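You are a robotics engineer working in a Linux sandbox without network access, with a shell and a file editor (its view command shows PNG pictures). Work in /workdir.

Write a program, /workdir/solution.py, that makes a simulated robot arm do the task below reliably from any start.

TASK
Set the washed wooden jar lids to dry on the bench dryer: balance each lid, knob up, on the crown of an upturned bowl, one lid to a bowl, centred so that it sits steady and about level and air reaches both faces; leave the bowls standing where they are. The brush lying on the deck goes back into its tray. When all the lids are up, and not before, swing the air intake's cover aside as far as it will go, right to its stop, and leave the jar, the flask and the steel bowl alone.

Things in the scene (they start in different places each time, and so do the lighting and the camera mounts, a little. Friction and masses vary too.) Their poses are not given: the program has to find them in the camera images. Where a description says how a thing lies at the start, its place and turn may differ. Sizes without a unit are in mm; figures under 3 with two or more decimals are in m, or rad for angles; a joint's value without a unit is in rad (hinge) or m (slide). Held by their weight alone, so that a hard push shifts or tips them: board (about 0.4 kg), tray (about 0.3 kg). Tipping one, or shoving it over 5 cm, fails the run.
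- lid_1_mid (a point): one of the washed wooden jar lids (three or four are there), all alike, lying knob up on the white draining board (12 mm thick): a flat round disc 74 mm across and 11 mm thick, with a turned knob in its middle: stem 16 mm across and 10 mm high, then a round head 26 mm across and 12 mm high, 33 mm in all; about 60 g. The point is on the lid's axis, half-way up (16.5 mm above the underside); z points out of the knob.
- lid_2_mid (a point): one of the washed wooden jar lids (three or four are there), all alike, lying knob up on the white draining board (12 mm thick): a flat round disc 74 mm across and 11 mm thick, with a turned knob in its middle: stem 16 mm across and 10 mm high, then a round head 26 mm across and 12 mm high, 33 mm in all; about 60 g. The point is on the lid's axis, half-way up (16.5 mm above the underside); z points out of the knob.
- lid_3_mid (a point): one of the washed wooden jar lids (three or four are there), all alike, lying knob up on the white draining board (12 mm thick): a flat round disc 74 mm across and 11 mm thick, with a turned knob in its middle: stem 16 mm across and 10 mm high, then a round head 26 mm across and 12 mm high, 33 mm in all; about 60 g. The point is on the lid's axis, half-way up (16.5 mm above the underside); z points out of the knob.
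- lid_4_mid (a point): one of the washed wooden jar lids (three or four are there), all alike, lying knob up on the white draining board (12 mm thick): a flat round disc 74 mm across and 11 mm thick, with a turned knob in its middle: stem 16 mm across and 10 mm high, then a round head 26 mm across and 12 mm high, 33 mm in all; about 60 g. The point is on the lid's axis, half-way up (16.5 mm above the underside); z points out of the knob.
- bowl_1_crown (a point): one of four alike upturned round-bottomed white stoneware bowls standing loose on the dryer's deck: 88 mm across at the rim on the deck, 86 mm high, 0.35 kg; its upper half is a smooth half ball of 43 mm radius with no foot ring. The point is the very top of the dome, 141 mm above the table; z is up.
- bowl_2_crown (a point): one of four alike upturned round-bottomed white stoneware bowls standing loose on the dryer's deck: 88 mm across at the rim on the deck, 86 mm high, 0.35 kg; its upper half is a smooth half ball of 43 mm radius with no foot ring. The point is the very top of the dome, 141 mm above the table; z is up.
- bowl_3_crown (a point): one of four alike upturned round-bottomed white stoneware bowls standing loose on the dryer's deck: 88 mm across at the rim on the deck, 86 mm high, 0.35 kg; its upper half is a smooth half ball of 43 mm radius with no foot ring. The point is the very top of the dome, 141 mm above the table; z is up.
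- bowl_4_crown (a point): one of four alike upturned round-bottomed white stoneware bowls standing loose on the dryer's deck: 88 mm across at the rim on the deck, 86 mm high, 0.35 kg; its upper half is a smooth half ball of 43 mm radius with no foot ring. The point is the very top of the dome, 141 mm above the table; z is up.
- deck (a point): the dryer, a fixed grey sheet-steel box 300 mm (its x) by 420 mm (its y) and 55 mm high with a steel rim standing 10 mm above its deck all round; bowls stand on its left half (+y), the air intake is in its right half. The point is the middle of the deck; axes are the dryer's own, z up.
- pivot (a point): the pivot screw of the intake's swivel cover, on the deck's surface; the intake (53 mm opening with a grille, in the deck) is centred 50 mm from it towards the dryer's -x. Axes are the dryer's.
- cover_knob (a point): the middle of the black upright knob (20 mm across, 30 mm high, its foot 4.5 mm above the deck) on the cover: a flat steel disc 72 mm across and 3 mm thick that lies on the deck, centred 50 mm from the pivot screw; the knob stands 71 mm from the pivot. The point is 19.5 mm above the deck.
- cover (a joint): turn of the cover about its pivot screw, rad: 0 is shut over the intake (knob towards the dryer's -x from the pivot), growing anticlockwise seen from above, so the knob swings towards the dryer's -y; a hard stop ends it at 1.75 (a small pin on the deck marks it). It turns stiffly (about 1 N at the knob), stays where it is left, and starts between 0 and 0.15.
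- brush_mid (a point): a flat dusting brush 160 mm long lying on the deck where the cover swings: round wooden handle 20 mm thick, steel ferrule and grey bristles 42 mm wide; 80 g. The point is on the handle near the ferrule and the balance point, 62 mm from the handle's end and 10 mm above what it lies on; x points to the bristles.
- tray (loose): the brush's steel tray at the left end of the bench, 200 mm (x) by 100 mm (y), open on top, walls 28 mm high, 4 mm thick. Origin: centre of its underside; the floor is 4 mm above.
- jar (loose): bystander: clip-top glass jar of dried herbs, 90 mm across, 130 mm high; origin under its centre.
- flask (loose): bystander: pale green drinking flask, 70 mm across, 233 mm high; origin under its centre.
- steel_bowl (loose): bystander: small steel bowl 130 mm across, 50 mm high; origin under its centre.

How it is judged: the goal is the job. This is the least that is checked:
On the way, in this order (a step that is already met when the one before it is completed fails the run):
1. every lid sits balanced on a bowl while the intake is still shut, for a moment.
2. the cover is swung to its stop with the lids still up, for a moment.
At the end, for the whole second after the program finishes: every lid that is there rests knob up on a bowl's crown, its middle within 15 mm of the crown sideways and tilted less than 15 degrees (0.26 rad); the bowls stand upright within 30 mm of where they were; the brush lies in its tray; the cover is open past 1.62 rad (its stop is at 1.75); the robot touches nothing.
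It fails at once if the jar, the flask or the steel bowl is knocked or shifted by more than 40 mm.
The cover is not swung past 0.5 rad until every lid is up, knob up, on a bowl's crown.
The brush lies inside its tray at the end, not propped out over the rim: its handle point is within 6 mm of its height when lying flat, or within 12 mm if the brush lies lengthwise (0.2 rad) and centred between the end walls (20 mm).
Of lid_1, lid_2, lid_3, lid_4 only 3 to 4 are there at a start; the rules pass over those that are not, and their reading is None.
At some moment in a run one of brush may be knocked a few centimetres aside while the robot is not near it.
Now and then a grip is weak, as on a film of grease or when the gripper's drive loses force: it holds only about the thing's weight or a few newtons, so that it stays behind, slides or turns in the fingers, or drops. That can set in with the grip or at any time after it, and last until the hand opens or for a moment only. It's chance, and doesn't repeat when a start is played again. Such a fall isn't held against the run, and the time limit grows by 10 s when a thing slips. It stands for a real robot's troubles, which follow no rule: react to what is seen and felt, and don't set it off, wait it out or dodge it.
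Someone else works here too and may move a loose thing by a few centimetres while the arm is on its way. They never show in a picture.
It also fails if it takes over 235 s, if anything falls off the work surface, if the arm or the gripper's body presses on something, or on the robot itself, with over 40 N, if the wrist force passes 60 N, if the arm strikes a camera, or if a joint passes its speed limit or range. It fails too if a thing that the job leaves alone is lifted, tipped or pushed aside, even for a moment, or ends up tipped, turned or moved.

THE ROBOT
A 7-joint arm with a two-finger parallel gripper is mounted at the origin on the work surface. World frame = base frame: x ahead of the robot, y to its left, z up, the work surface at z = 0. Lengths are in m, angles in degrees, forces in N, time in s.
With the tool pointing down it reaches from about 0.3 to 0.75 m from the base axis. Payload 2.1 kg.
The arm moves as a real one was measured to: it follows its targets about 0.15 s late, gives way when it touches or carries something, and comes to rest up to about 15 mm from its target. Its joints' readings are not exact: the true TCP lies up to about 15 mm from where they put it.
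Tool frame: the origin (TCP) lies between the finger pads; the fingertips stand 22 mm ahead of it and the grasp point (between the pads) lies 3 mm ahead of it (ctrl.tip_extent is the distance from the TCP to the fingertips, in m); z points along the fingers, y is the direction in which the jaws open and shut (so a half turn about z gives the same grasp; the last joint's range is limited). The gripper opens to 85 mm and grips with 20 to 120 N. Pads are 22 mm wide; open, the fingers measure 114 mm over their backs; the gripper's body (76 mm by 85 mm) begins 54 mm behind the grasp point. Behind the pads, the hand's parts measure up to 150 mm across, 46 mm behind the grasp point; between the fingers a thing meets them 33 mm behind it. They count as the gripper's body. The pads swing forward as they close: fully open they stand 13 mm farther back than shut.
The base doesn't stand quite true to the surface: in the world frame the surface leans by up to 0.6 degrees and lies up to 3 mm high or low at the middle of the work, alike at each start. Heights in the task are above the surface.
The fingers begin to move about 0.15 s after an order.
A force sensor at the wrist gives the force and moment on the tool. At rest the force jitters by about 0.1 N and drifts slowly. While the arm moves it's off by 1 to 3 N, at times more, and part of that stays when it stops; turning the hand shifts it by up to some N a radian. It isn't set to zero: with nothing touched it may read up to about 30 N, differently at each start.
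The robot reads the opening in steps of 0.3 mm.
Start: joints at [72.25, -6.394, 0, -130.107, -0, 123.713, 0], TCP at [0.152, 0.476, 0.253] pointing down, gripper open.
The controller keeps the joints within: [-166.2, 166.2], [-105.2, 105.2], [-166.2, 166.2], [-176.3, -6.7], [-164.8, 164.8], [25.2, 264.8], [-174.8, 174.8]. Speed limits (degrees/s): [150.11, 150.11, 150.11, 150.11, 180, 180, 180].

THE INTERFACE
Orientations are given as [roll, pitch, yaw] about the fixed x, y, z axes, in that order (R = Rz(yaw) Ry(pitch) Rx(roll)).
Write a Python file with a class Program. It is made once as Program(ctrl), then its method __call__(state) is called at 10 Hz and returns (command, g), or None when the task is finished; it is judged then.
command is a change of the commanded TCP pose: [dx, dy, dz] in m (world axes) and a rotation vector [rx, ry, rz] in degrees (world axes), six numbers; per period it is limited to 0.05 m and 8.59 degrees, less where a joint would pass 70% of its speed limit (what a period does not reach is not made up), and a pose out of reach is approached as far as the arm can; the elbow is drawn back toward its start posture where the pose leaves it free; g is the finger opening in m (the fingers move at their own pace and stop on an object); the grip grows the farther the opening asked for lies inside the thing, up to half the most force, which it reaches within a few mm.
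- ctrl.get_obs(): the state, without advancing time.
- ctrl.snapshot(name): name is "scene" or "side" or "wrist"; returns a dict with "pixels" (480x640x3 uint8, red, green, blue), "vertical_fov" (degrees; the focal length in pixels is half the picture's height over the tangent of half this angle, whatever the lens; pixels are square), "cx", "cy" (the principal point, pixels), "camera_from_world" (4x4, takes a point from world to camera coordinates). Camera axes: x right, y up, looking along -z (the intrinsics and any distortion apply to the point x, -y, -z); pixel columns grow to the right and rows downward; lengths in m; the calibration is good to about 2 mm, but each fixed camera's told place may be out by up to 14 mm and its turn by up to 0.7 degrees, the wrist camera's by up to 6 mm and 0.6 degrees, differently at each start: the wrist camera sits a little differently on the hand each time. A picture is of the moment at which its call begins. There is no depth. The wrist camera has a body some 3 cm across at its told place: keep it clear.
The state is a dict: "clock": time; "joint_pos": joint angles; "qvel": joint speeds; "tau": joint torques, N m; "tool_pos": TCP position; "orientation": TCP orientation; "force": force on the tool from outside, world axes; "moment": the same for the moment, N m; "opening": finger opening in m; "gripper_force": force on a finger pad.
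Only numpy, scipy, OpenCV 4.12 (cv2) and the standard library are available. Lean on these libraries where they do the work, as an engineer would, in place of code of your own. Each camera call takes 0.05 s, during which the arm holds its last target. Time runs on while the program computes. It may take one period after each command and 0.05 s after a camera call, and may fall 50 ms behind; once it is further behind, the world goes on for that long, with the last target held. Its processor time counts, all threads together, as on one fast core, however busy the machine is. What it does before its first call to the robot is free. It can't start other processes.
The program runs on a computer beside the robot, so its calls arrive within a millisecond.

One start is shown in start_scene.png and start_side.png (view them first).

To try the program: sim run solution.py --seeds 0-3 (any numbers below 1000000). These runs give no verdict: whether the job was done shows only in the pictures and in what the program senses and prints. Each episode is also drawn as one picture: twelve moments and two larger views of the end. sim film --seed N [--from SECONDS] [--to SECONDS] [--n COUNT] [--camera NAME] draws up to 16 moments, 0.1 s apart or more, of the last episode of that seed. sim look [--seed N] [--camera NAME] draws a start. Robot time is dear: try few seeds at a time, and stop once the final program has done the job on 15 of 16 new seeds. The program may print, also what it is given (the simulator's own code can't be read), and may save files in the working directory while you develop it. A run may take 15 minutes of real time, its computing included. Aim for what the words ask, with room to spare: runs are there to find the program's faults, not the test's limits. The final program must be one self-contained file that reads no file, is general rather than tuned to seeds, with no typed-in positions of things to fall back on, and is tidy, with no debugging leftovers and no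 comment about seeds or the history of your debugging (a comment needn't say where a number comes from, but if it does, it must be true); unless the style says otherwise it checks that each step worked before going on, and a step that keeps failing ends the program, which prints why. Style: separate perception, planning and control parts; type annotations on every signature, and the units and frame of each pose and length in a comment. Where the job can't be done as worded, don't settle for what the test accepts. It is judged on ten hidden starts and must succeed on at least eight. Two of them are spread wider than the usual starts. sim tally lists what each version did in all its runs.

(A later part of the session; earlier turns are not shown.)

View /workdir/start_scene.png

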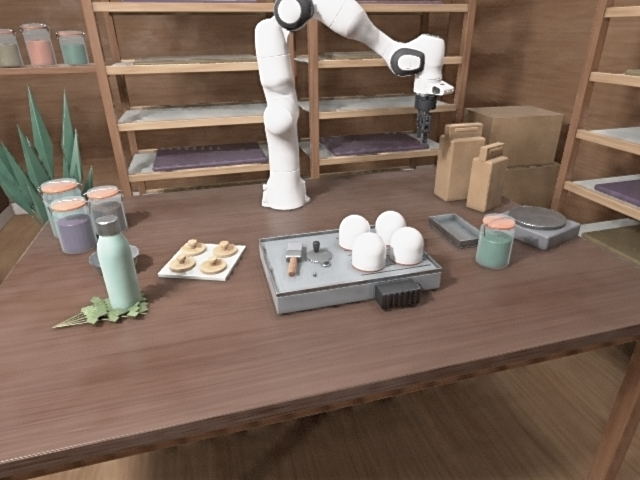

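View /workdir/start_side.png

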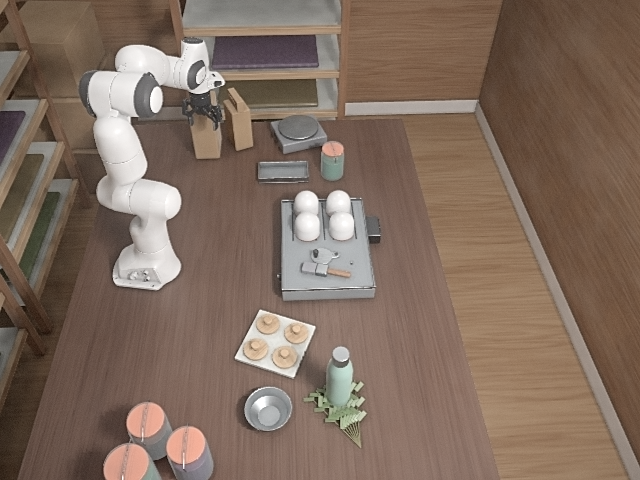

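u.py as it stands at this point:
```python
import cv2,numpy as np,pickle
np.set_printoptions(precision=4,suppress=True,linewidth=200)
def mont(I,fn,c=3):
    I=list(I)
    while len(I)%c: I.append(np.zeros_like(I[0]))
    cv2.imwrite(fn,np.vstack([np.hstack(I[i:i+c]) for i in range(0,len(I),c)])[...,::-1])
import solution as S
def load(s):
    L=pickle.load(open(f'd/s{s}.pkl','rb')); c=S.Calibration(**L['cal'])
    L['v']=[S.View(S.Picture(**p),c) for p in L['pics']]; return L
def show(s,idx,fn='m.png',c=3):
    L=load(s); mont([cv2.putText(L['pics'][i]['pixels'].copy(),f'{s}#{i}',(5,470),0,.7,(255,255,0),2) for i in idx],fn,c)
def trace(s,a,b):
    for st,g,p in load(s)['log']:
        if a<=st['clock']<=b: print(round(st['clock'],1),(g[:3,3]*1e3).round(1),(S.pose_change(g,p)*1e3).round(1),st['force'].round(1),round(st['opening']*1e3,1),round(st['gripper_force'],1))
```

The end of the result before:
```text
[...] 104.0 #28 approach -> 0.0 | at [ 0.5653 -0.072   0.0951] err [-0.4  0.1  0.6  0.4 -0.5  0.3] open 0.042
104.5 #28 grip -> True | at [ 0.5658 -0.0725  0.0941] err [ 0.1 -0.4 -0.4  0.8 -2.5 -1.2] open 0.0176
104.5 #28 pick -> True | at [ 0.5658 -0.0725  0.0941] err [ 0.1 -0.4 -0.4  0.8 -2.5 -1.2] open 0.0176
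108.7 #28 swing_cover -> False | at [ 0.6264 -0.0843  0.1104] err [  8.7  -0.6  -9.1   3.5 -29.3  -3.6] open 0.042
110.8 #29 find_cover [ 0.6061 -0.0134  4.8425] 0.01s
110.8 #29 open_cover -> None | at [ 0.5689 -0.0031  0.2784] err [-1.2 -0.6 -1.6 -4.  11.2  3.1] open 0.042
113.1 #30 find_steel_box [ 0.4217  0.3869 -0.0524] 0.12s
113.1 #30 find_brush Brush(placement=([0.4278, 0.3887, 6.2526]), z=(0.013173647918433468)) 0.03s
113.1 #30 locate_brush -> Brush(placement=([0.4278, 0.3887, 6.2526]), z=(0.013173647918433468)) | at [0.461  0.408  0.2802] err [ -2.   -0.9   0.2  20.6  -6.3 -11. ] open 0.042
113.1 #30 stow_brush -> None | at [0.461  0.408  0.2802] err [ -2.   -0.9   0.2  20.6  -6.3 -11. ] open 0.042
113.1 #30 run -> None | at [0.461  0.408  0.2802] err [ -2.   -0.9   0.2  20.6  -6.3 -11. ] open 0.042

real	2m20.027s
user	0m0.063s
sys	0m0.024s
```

View /workdir/pics/film_7_3.png

```bash
cd /workdir; cat > st.py <<'E'
from u import *
import sys,re
for s in sys.argv[1:]:
    L=load(s);T=L['txt'];B=np.array(L['job']['bowls']);print('seed',s,'cal',[t[-30:] for t in T if 'calibrate' in t],[t for t in T if 'flask' in t],L['job']['deck'],L['job']['board'],L['job']['tray'])
    for i,t in enumerate(T):
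        if 'carry_lid -> True' in t and 'approach' in T[i-1]: print('   bowl',T[i-3].split('d=')[-1],'lid',T[i-2].split('d=')[-1],T[i-1])
    k=[int(t.split()[1][1:]) for t in T if 'inspect_bowls' in t]
    if k:
        print('   offsets',[((l-B[np.linalg.norm(B-l,axis=1).argmin()])[:2]*1e3).round(1).tolist() for l in S.find_level_lids(L['v'][k[-1]],S.CROWN_Z)])
E
python3 st.py 2 3 4 5; python3 -c "
from u import *
trace(5,80.2,85);trace(5,104.5,108.7)
mont([load(s)['pics'][i]['pixels'] for s,i in[(2,11),(3,11),(3,12),(5,10),(5,17),(5,25),(5,26),(5,29),(4,7)]],'m.png')"
```

View /workdir/m.png

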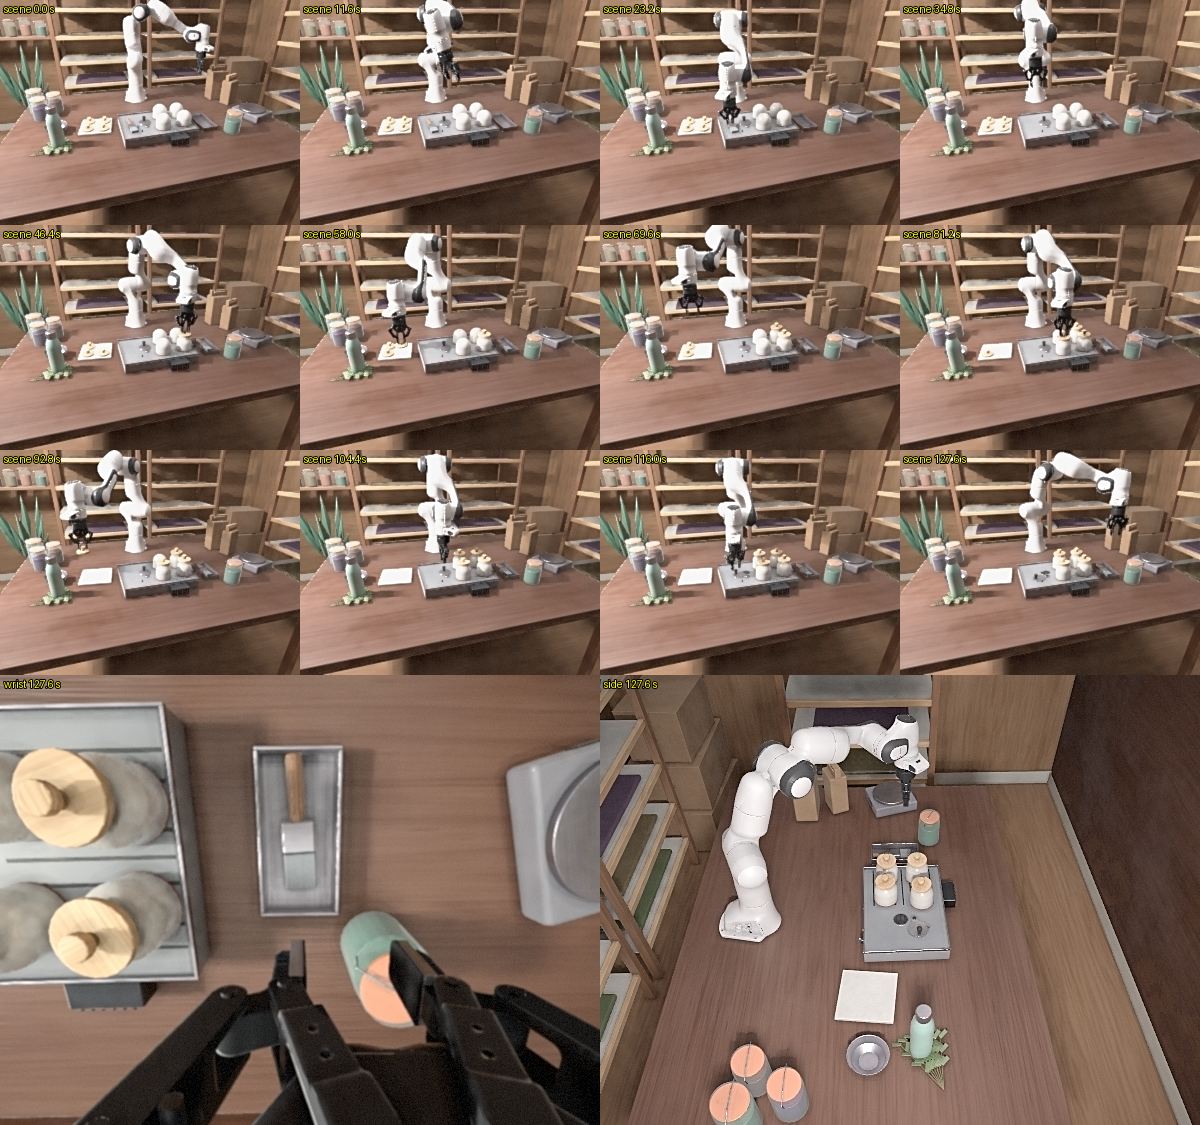

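```text
seed 2 cal [')), 0.10438521607706264) 0.36s'] ['14.8 #7 find_flask None 0.01s'] [ 0.5412  0.0176 -0.0821] [ 0.371  -0.3794  0.012 ] [ 0.5678  0.3462 -0.0707]
   bowl [ 0.3 -0.2 -0. ] lid [0.1 1.2 0. ] 47.2 #15 approach -> 0.003417380670064807 | at [0.6069 0.1717 0.1813] err [  0.4   0.2  -0.1  -3.9   0.3 -15. ] open 0.0234
   bowl [-0.2 -0.3 -0. ] lid [-0.6  1.3  0. ] 64.4 #19 approach -> -0.0023806747739151257 | at [0.5052 0.1762 0.1755] err [-0.5 -0.7 -0.  -5.1 -4.2  0.4] open 0.0234
   offsets [[-0.7, 0.5], [-0.9, -1.0]]
seed 3 cal [')), 0.12505673901569025) 0.46s'] ['14.7 #7 find_flask None 0.02s'] [0.5321 0.0128 0.0135] [ 0.3952 -0.3328  0.012 ] [0.5108 0.3523 0.0021]
   bowl [ 0.4 -0.2 -0. ] lid [-1.1  0.6  0. ] 47.8 #15 approach -> 0.0004822596801110357 | at [0.5891 0.1692 0.1784] err [ -1.   -0.4  -0.   -2.9  -1.5 -15.2] open 0.0234
   bowl [ 0.3 -0.  -0. ] lid [0.  1.2 0.1] 63.8 #19 approach -> -0.0027505018408573167 | at [0.4721 0.168  0.1752] err [ 0.2  0.  -0.  -0.2 -0.5 -0.1] open 0.0234
   bowl [ 0.1 -0.5 -0. ] lid [-0.8  1.1  0. ] 81.4 #23 approach -> -0.006000000000000005 | at [0.5981 0.0398 0.175 ] err [ -2.3  -0.2   3.   -3.9  -3.2 -15.5] open 0.0237
   bowl [-0.2 -0.6 -0. ] lid [-0.5  1.   0. ] 97.8 #27 approach -> -0.0034177300157938184 | at [0.4669 0.0583 0.1746] err [ 0.1 -0.   0.  -0.3 -0.6 -0.1] open 0.0237
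   offsets [[-3.5, -1.0], [-0.7, -0.3], [-1.6, 0.3]]
seed 4 cal ['])), 0.1333415745022961) 0.34s'] ['14.8 #7 find_flask None 0.02s'] [ 0.5824  0.0301 -0.0847] [ 0.4097 -0.3581  0.012 ] [ 0.372   0.4058 -0.006 ]
   bowl [0.7 0.3 0. ] lid [-0.4  1.3  0. ] 48.7 #15 approach -> -0.0008795769030571221 | at [0.6496 0.179  0.1771] err [-1.2 -0.5 -0.  -0.4 -0.8 -0.9] open 0.0234
   bowl [2.3 3.1 0. ] lid [0.2 1.4 0. ] 65.1 #19 approach -> -0.0016183576274037825 | at [0.5476 0.1914 0.1764] err [  0.6  -0.7  -0.  -10.   -4.3   0.8] open 0.0234
   bowl [-0.4 -0.8 -0. ] lid [-0.5  1.  -0. ] 82.1 #23 approach -> -0.0022184637039352473 | at [0.5225 0.0772 0.1758] err [ 0.3 -0.1 -0.  -1.9 -0.6 -0.2] open 0.0234
   bowl [ 0.1  0.1 -0. ] lid [0.3 1.2 0. ] 99.1 #27 approach -> -0.001495929489566672 | at [0.6605 0.0718 0.1765] err [ -0.6  -0.1  -0.   -2.3  -0.8 -15.2] open 0.0234
   offsets [[-2.3, -0.1], [0.7, -1.3], [-1.6, -0.7], [0.1, -0.2]]
seed 5 cal [')), 0.08107754898384201) 0.38s'] ['14.9 #7 find_flask [ 0.524 -0.502  0.   ] 0.02s'] [ 0.5741  0.0479 -0.0441] [ 0.379 -0.337  0.012] [ 0.4217  0.3869 -0.0524]
   bowl [ 0.3  0.1 -0. ] lid [-1.7  1.2  0. ] 58.8 #17 approach -> -0.0019002250301132229 | at [0.6373 0.2017 0.176 ] err [-1.5 -0.7 -0.  -0.3 -2.  -0.5] open 0.0251
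   bowl [-0.6 -0.2 -0. ] lid [-1.7  1.1  0.1] 84.5 #23 approach -> -0.002450763014365337 | at [0.5243 0.2031 0.1755] err [ -1.9  -0.8  -0.   -3.   -5.4 -15.3] open 0.0234
   offsets [[-2.1, -0.2], [-1.6, -1.5]]
80.2 [524.5 205.  235. ] [  1.1   2.   -1.7  19.7 -24.2  21. ] [ 1.8 -6.2 -2.2] 23.4 58.8
80.3 [525.4 204.4 235. ] [  0.8   0.3  -0.6  16.2 -20.   16.8] [ 2.1 -6.1 -1.1] 23.4 58.8
80.5 [526.2 203.9 235. ] [ -0.5   0.2   0.5  11.8 -14.6  12.5] [ 1.7 -5.9 -1.3] 23.4 58.8
80.6 [526.2 203.9 232.5] [ -0.9   0.2   3.2   9.5 -12.3  10.6] [ 1.8 -6.1 -1.7] 23.4 58.8
80.7 [526.2 203.9 227.5] [ -0.8  -0.3   8.3   7.3 -10.2   8.5] [ 1.8 -6.2 -1.2] 23.4 58.8
80.8 [526.2 203.9 222.5] [-0.6 -0.7 12.3  5.7 -8.   6.4] [ 1.8 -5.5 -1.5] 23.4 58.8
80.9 [526.2 203.9 217.5] [-1.2 -0.9 13.9  3.1 -2.7  4.7] [ 1.7 -5.5 -1.1] 23.4 58.8
81.0 [526.2 203.9 212.5] [-2.2 -1.  13.7 -0.2  5.9  3.3] [ 2.5 -5.4 -1.3] 23.4 58.8
81.1 [526.2 203.9 207.5] [-3.3 -1.3 12.8 -3.9 15.7  2.1] [ 1.5 -5.6 -1.9] 23.4 58.8
81.2 [526.2 203.9 203.1] [-4.4 -1.8 11.7 -7.7 24.9  1.1] [ 2.1 -5.5 -2.3] 23.4 58.8
81.3 [526.2 203.9 199.3] [ -4.5  -2.   10.6 -10.1  29.8   0.4] [ 1.8 -6.  -1.9] 23.4 58.8
81.4 [526.2 203.9 196.1] [-3.1 -1.5  9.5 -9.9 28.8 -0.2] [ 1.6 -6.3 -1.7] 23.4 58.8
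81.5 [526.2 203.9 193.4] [-1.2 -0.8  8.3 -8.7 25.9 -0.5] [ 2.5 -6.2 -1.5] 23.4 58.8
81.6 [526.2 203.9 191. ] [ 0.5  0.   7.  -7.4 22.7 -0.7] [ 1.6 -6.3 -1.1] 23.4 58.8
81.7 [526.2 203.9 189.1] [ 1.9  0.7  6.  -6.1 19.9 -0.7] [ 2.  -5.7 -1.9] 23.4 58.8
81.8 [526.2 203.9 187.4] [ 2.9  1.2  5.3 -5.1 17.4 -0.7] [ 2.2 -5.8 -1.6] 23.4 58.8
81.9 [526.2 203.9 186. ] [ 3.1  1.2  4.4 -4.9 14.9 -0.6] [ 1.9 -5.9 -1.9] 23.4 58.8
82.0 [526.2 203.9 184.8] [ 2.7  0.9  3.4 -5.2 12.4 -0.6] [ 1.9 -6.  -1.8] 23.4 58.8
82.1 [526.2 203.9 183.8] [ 2.1  0.6  2.3 -5.5 10.  -0.4] [ 2.1 -6.1 -1.8] 23.4 58.8
82.2 [526.2 203.9 182.9] [ 1.7  0.3  1.3 -5.8  7.9 -0.3] [ 2.  -6.  -1.6] 23.4 58.8
82.3 [526.2 203.9 182. ] [ 1.5  0.1  0.8 -6.2  5.9 -0.3] [ 1.9 -6.2 -1.8] 23.4 58.8
82.4 [526.2 203.9 181.1] [ 1.4 -0.   0.7 -6.7  4.1 -0.1] [ 2.3 -6.2 -1.7] 23.4 58.8
82.5 [526.2 203.9 181. ] [ 1.3 -0.1  0.  -7.2  2.6 -0. ] [ 1.9 -6.  -1.4] 23.4 58.8
82.6 [526.2 203.9 180.9] [ 1.3 -0.2 -0.5 -7.8  1.3  0.2] [ 1.8 -6.  -1.5] 23.4 58.8
82.7 [526.2 203.9 180.8] [ 1.3 -0.3 -0.8 -8.5  0.3  0.3] [ 1.7 -6.1 -1.8] 23.4 58.8
82.8 [526.2 203.9 180.7] [ 1.4 -0.3 -0.9 -9.2 -0.6  0.5] [ 1.7 -5.9 -1.7] 23.4 58.8
82.9 [526.2 203.9 180.6] [  1.6  -0.4  -0.8 -10.   -1.3   0.6] [ 1.9 -5.9 -1.6] 23.4 58.8
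83.0 [526.2 203.9 180.5] [  1.6  -0.5  -0.7 -10.9  -1.9   0.7] [ 1.8 -6.  -1.6] 23.4 58.8
83.1 [526.2 203.9 180.4] [  1.4  -0.6  -0.5 -11.8  -2.6   0.8] [ 1.8 -6.  -1.5] 23.4 58.8
83.2 [526.2 203.9 180.3] [  1.1  -0.9  -0.1 -12.8  -3.3   1. ] [ 2.2 -5.8 -1.3] 23.4 58.8
83.3 [526.2 203.9 180.2] [  0.7  -1.    0.3 -13.1  -3.9   0.6] [ 1.9 -5.9 -1.5] 23.4 58.8
83.4 [526.2 203.9 179.3] [  0.3  -0.9   1.3 -12.3  -4.   -0.7] [ 1.8 -5.9 -1.9] 23.4 58.8
83.5 [526.2 203.9 178.4] [ -0.1  -0.7   2.2 -10.9  -3.8  -2.6] [ 2.  -5.9 -1.5] 23.4 58.8
83.6 [526.2 203.9 177.5] [-0.3 -0.4  2.8 -9.4 -3.6 -4.4] [ 2.1 -5.8 -1.4] 23.4 58.8
83.7 [526.2 203.9 176.6] [-0.7 -0.4  2.9 -8.1 -3.4 -6.3] [ 2.3 -5.7 -1.7] 23.4 58.8
83.8 [526.2 203.9 175.7] [-1.  -0.4  3.1 -7.  -3.4 -8. ] [ 2.3 -6.1 -1.6] 23.4 58.8
83.9 [526.2 203.9 174.8] [-1.3 -0.5  3.3 -6.  -3.5 -9.6] [ 2.  -5.8 -1.7] 23.4 58.8
84.0 [526.2 203.9 173.9] [ -1.5  -0.6   3.6  -5.2  -3.8 -11. ] [ 2.  -5.9 -1.4] 23.4 58.8
84.1 [526.2 203.9 173. ] [ -1.6  -0.7   3.9  -4.5  -4.1 -12.2] [ 1.8 -6.1 -1.6] 23.4 58.8
84.2 [526.2 203.9 172.1] [ -1.8  -0.7   4.3  -3.9  -4.5 -13.2] [ 2.2 -6.1 -1.6] 23.4 58.8
84.3 [526.2 203.9 171.9] [ -2.   -0.8   3.8  -3.5  -4.9 -14.1] [ 2.  -6.1 -1.8] 23.4 58.8
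84.4 [526.2 203.9 175.5] [ -1.9  -0.8   0.   -3.2  -5.4 -14.7] [ 1.5 -6.3  0.7] 23.4 58.9
84.5 [526.2 203.9 175.5] [ -1.9  -0.8  -0.   -3.   -5.4 -15.3] [ 1.2 -6.4  1.1] 23.4 58.9
84.6 [526.2 203.9 175.5] [ -1.9  -0.8  -0.   -2.7  -5.4 -15.2] [ 0.9 -6.4  1.6] 23.4 59.0
84.7 [526.2 203.9 175.5] [ -1.8  -0.8  -0.1  -2.3  -5.5 -15.2] [ 1.8 -6.  -1. ] 29.5 0.0
84.8 [526.2 203.9 175.5] [ -1.6  -0.6   0.   -1.7  -6.4 -15.2] [ 2.  -6.1 -0.6] 44.4 0.0
84.9 [526.2 203.9 175.5] [ -1.5  -0.5   0.   -1.6  -6.7 -15.2] [ 2.2 -6.1 -0.9] 48.1 0.0
85.0 [526.2 203.9 178.1] [ -1.5  -0.4  -2.6  -1.6  -6.7 -15.2] [ 2.2 -6.  -0.8] 48.1 0.0
104.5 [566.9 -72.9  94.5] [ -1.1   0.4  -0.4   0.9  -2.5 -21.2] [ 0.7 -6.1  1.3] 17.6 61.0
104.7 [568.5 -73.9  94.5] [ -2.6   1.4  -0.4   0.9  -2.5 -47.2] [ 0.6 -6.3  1.2] 17.6 61.0
104.8 [570.5 -75.1  94.5] [ -4.7   2.7  -0.4   1.2  -2.5 -81.2] [ 0.5 -6.5  1.3] 17.6 61.0
104.8 [573.2 -76.6  94.5] [  -7.4    4.2   -0.4    2.2   -2.6 -122.4] [ 0.4 -6.   1.4] 17.6 61.0
105.0 [576.8 -78.4  94.5] [ -10.4    5.5   -0.3    3.4   -4.1 -161.2] [ 1.4 -6.2 -1.2] 17.6 60.7
105.0 [580.4 -79.9  94.5] [ -12.3    5.9   -0.2    4.9   -6.7 -186.6] [ 1.5 -6.1 -1.5] 17.6 60.6
105.2 [584.  -81.2  94.5] [ -13.1    5.5   -0.2    6.8   -9.6 -198.1] [ 0.4 -5.9 -1.2] 17.6 60.7
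105.2 [587.8 -82.3  94.5] [ -13.5    4.8   -0.2    8.9  -13.  -202. ] [-0.6 -7.  -0.4] 17.6 60.8
105.3 [591.6 -83.2  94.5] [ -13.7    4.    -0.2   11.   -16.7 -203.5] [-1.6 -7.4  0.3] 17.6 60.9
105.5 [595.4 -83.9  94.5] [ -13.8    3.2   -0.2   12.   -20.4 -203.5] [-1.5 -8.   0.4] 17.6 60.9
105.5 [599.3 -84.4  94.5] [ -13.9    2.4   -0.1   11.9  -24.1 -202.6] [-2.8 -8.2  1.4] 17.6 61.0
105.7 [603.2 -84.6  94.5] [ -14.1    1.7   -0.1   11.7  -25.5 -202.4] [-1.8 -8.2 -0. ] 17.6 61.0
105.8 [607.1 -84.7  94.5] [ -14.2    1.    -0.1   11.6  -25.5 -202.4] [-1.3 -8.2  0.9] 17.6 61.1
105.8 [611.  -84.5  94.5] [ -14.2    0.2   -0.1   11.3  -25.  -202.2] [-1.4 -8.1  1.1] 17.6 61.1
106.0 [612.1 -84.4  94.5] [ -11.3   -0.2   -0.1   10.5  -24.7 -161.9] [-1.8 -8.   0.6] 17.6 61.1
106.0 [613.1 -84.3  94.5] [  -8.5   -0.5   -0.1    9.7  -24.4 -122.4] [-2.2 -8.3  0.8] 17.6 61.2
106.2 [614.2 -84.2  94.5] [ -6.6  -0.6  -0.1   9.7 -23.3 -99.2] [-2.  -8.1  1.8] 17.6 61.2
106.2 [615.2 -84.1  94.5] [ -6.   -0.7  -0.1   9.3 -23.1 -90.3] [-1.4 -8.4  1.1] 17.6 61.2
106.3 [616.3 -83.9  94.5] [ -5.9  -0.8  -0.1   9.2 -23.2 -87.5] [-1.  -8.8  1.7] 17.6 61.2
106.5 [617.3 -83.8  94.5] [ -5.8  -0.9  -0.    9.4 -23.4 -86.6] [-0.9 -8.4  1.7] 17.6 61.2
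106.5 [618.4 -83.6  94.5] [ -5.8  -1.   -0.    9.7 -23.4 -86.4] [-1.3 -8.6  1.4] 17.6 61.2
106.7 [619.4 -83.4  94.5] [ -5.8  -1.   -0.   10.  -23.4 -86.3] [-1.1 -8.   1.5] 17.6 61.2
106.8 [620.5 -83.2  94.5] [ -5.8  -1.1  -0.   10.3 -23.3 -86.3] [-1.2 -8.6  1.4] 17.6 61.2
106.8 [621.5 -83.   94.5] [ -6.   -1.3  -0.1  10.6 -22.4 -86.6] [-2.2 -8.3  2.8] 17.6 61.4
107.0 [622.6 -82.7  94.5] [ -7.   -1.5  -0.   10.9 -20.1 -90.7] [-2.6 -8.6  1.5] 17.6 61.2
107.0 [623.6 -82.5  94.5] [ -7.9  -1.7  -0.   11.2 -18.2 -96.5] [-3.1 -8.5  1.9] 17.6 61.2
107.2 [624.6 -82.2  94.5] [  -8.9   -2.    -0.    11.5  -16.3 -102.6] [-4.2 -8.2  2.1] 17.6 61.2
107.2 [625.6 -81.9  94.5] [  -9.8   -2.3   -0.    11.7  -14.3 -108.7] [-4.5 -8.6  2.2] 17.6 61.2
107.3 [626.7 -81.6  94.5] [ -10.8   -2.6    0.    12.   -12.3 -114.9] [-5.4 -8.4  2.4] 17.6 61.2
107.5 [617.7 -83.7  94.5] [ -1.7  -0.5   0.   11.5 -11.1  23.7] [-6.1 -8.5  2.4] 17.6 61.2
107.5 [617.7 -83.7  94.5] [-1.7 -0.5 -0.  11.8 -9.2 30.9] [-6.  -8.8  2.9] 17.6 61.2
107.7 [617.7 -83.7  94.5] [-1.8 -0.6 -0.1 11.8 -8.8  8.3] [-5.1 -6.1  4.4] 17.6 61.3
107.8 [617.7 -83.7  94.5] [-2.  -0.4 -0.5 12.2 -8.  -7.2] [ 1.2 -6.3 -0.7] 23.7 0.0
107.8 [617.7 -83.7  94.5] [-2.1  1.2 -1.3 12.4 -6.8 -4.8] [ 0.6 -5.5 -1.3] 38.6 0.0
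108.0 [617.7 -83.7  94.5] [-2.   2.1 -1.4 12.3 -6.5 -3.3] [ 1.2 -5.5 -1.2] 42.0 0.0
108.0 [617.7 -83.7  96.4] [-2.1  1.9 -3.3 11.8 -6.4 -3.7] [ 0.9 -5.6 -1.2] 42.0 0.0
108.2 [617.7 -83.7 101. ] [-2.2  1.4 -7.9 11.5 -6.3 -4.7] [ 0.8 -5.7 -1.2] 42.0 0.0
108.2 [617.7 -83.7 107. ] [ -1.8   1.  -13.6  10.7  -7.   -5. ] [ 0.9 -5.7 -1.8] 42.0 0.0
108.3 [617.7 -83.7 113. ] [  0.5   0.6 -17.7   9.2 -11.7  -4.9] [ 0.9 -5.7 -1.3] 42.0 0.0
108.5 [617.7 -83.7 117.6] [  4.8  -0.  -18.6   7.1 -20.5  -4.5] [ 0.7 -6.6 -1.6] 42.0 0.0
108.5 [617.7 -83.7 119.5] [  8.6  -0.5 -15.    4.8 -29.8  -4.1] [ 0.6 -6.  -1. ] 42.0 0.0
108.7 [617.7 -83.7 123.5] [  8.7  -0.6 -13.    3.5 -29.3  -3.6] [ 1.1 -5.6 -1.9] 42.0 0.0
```

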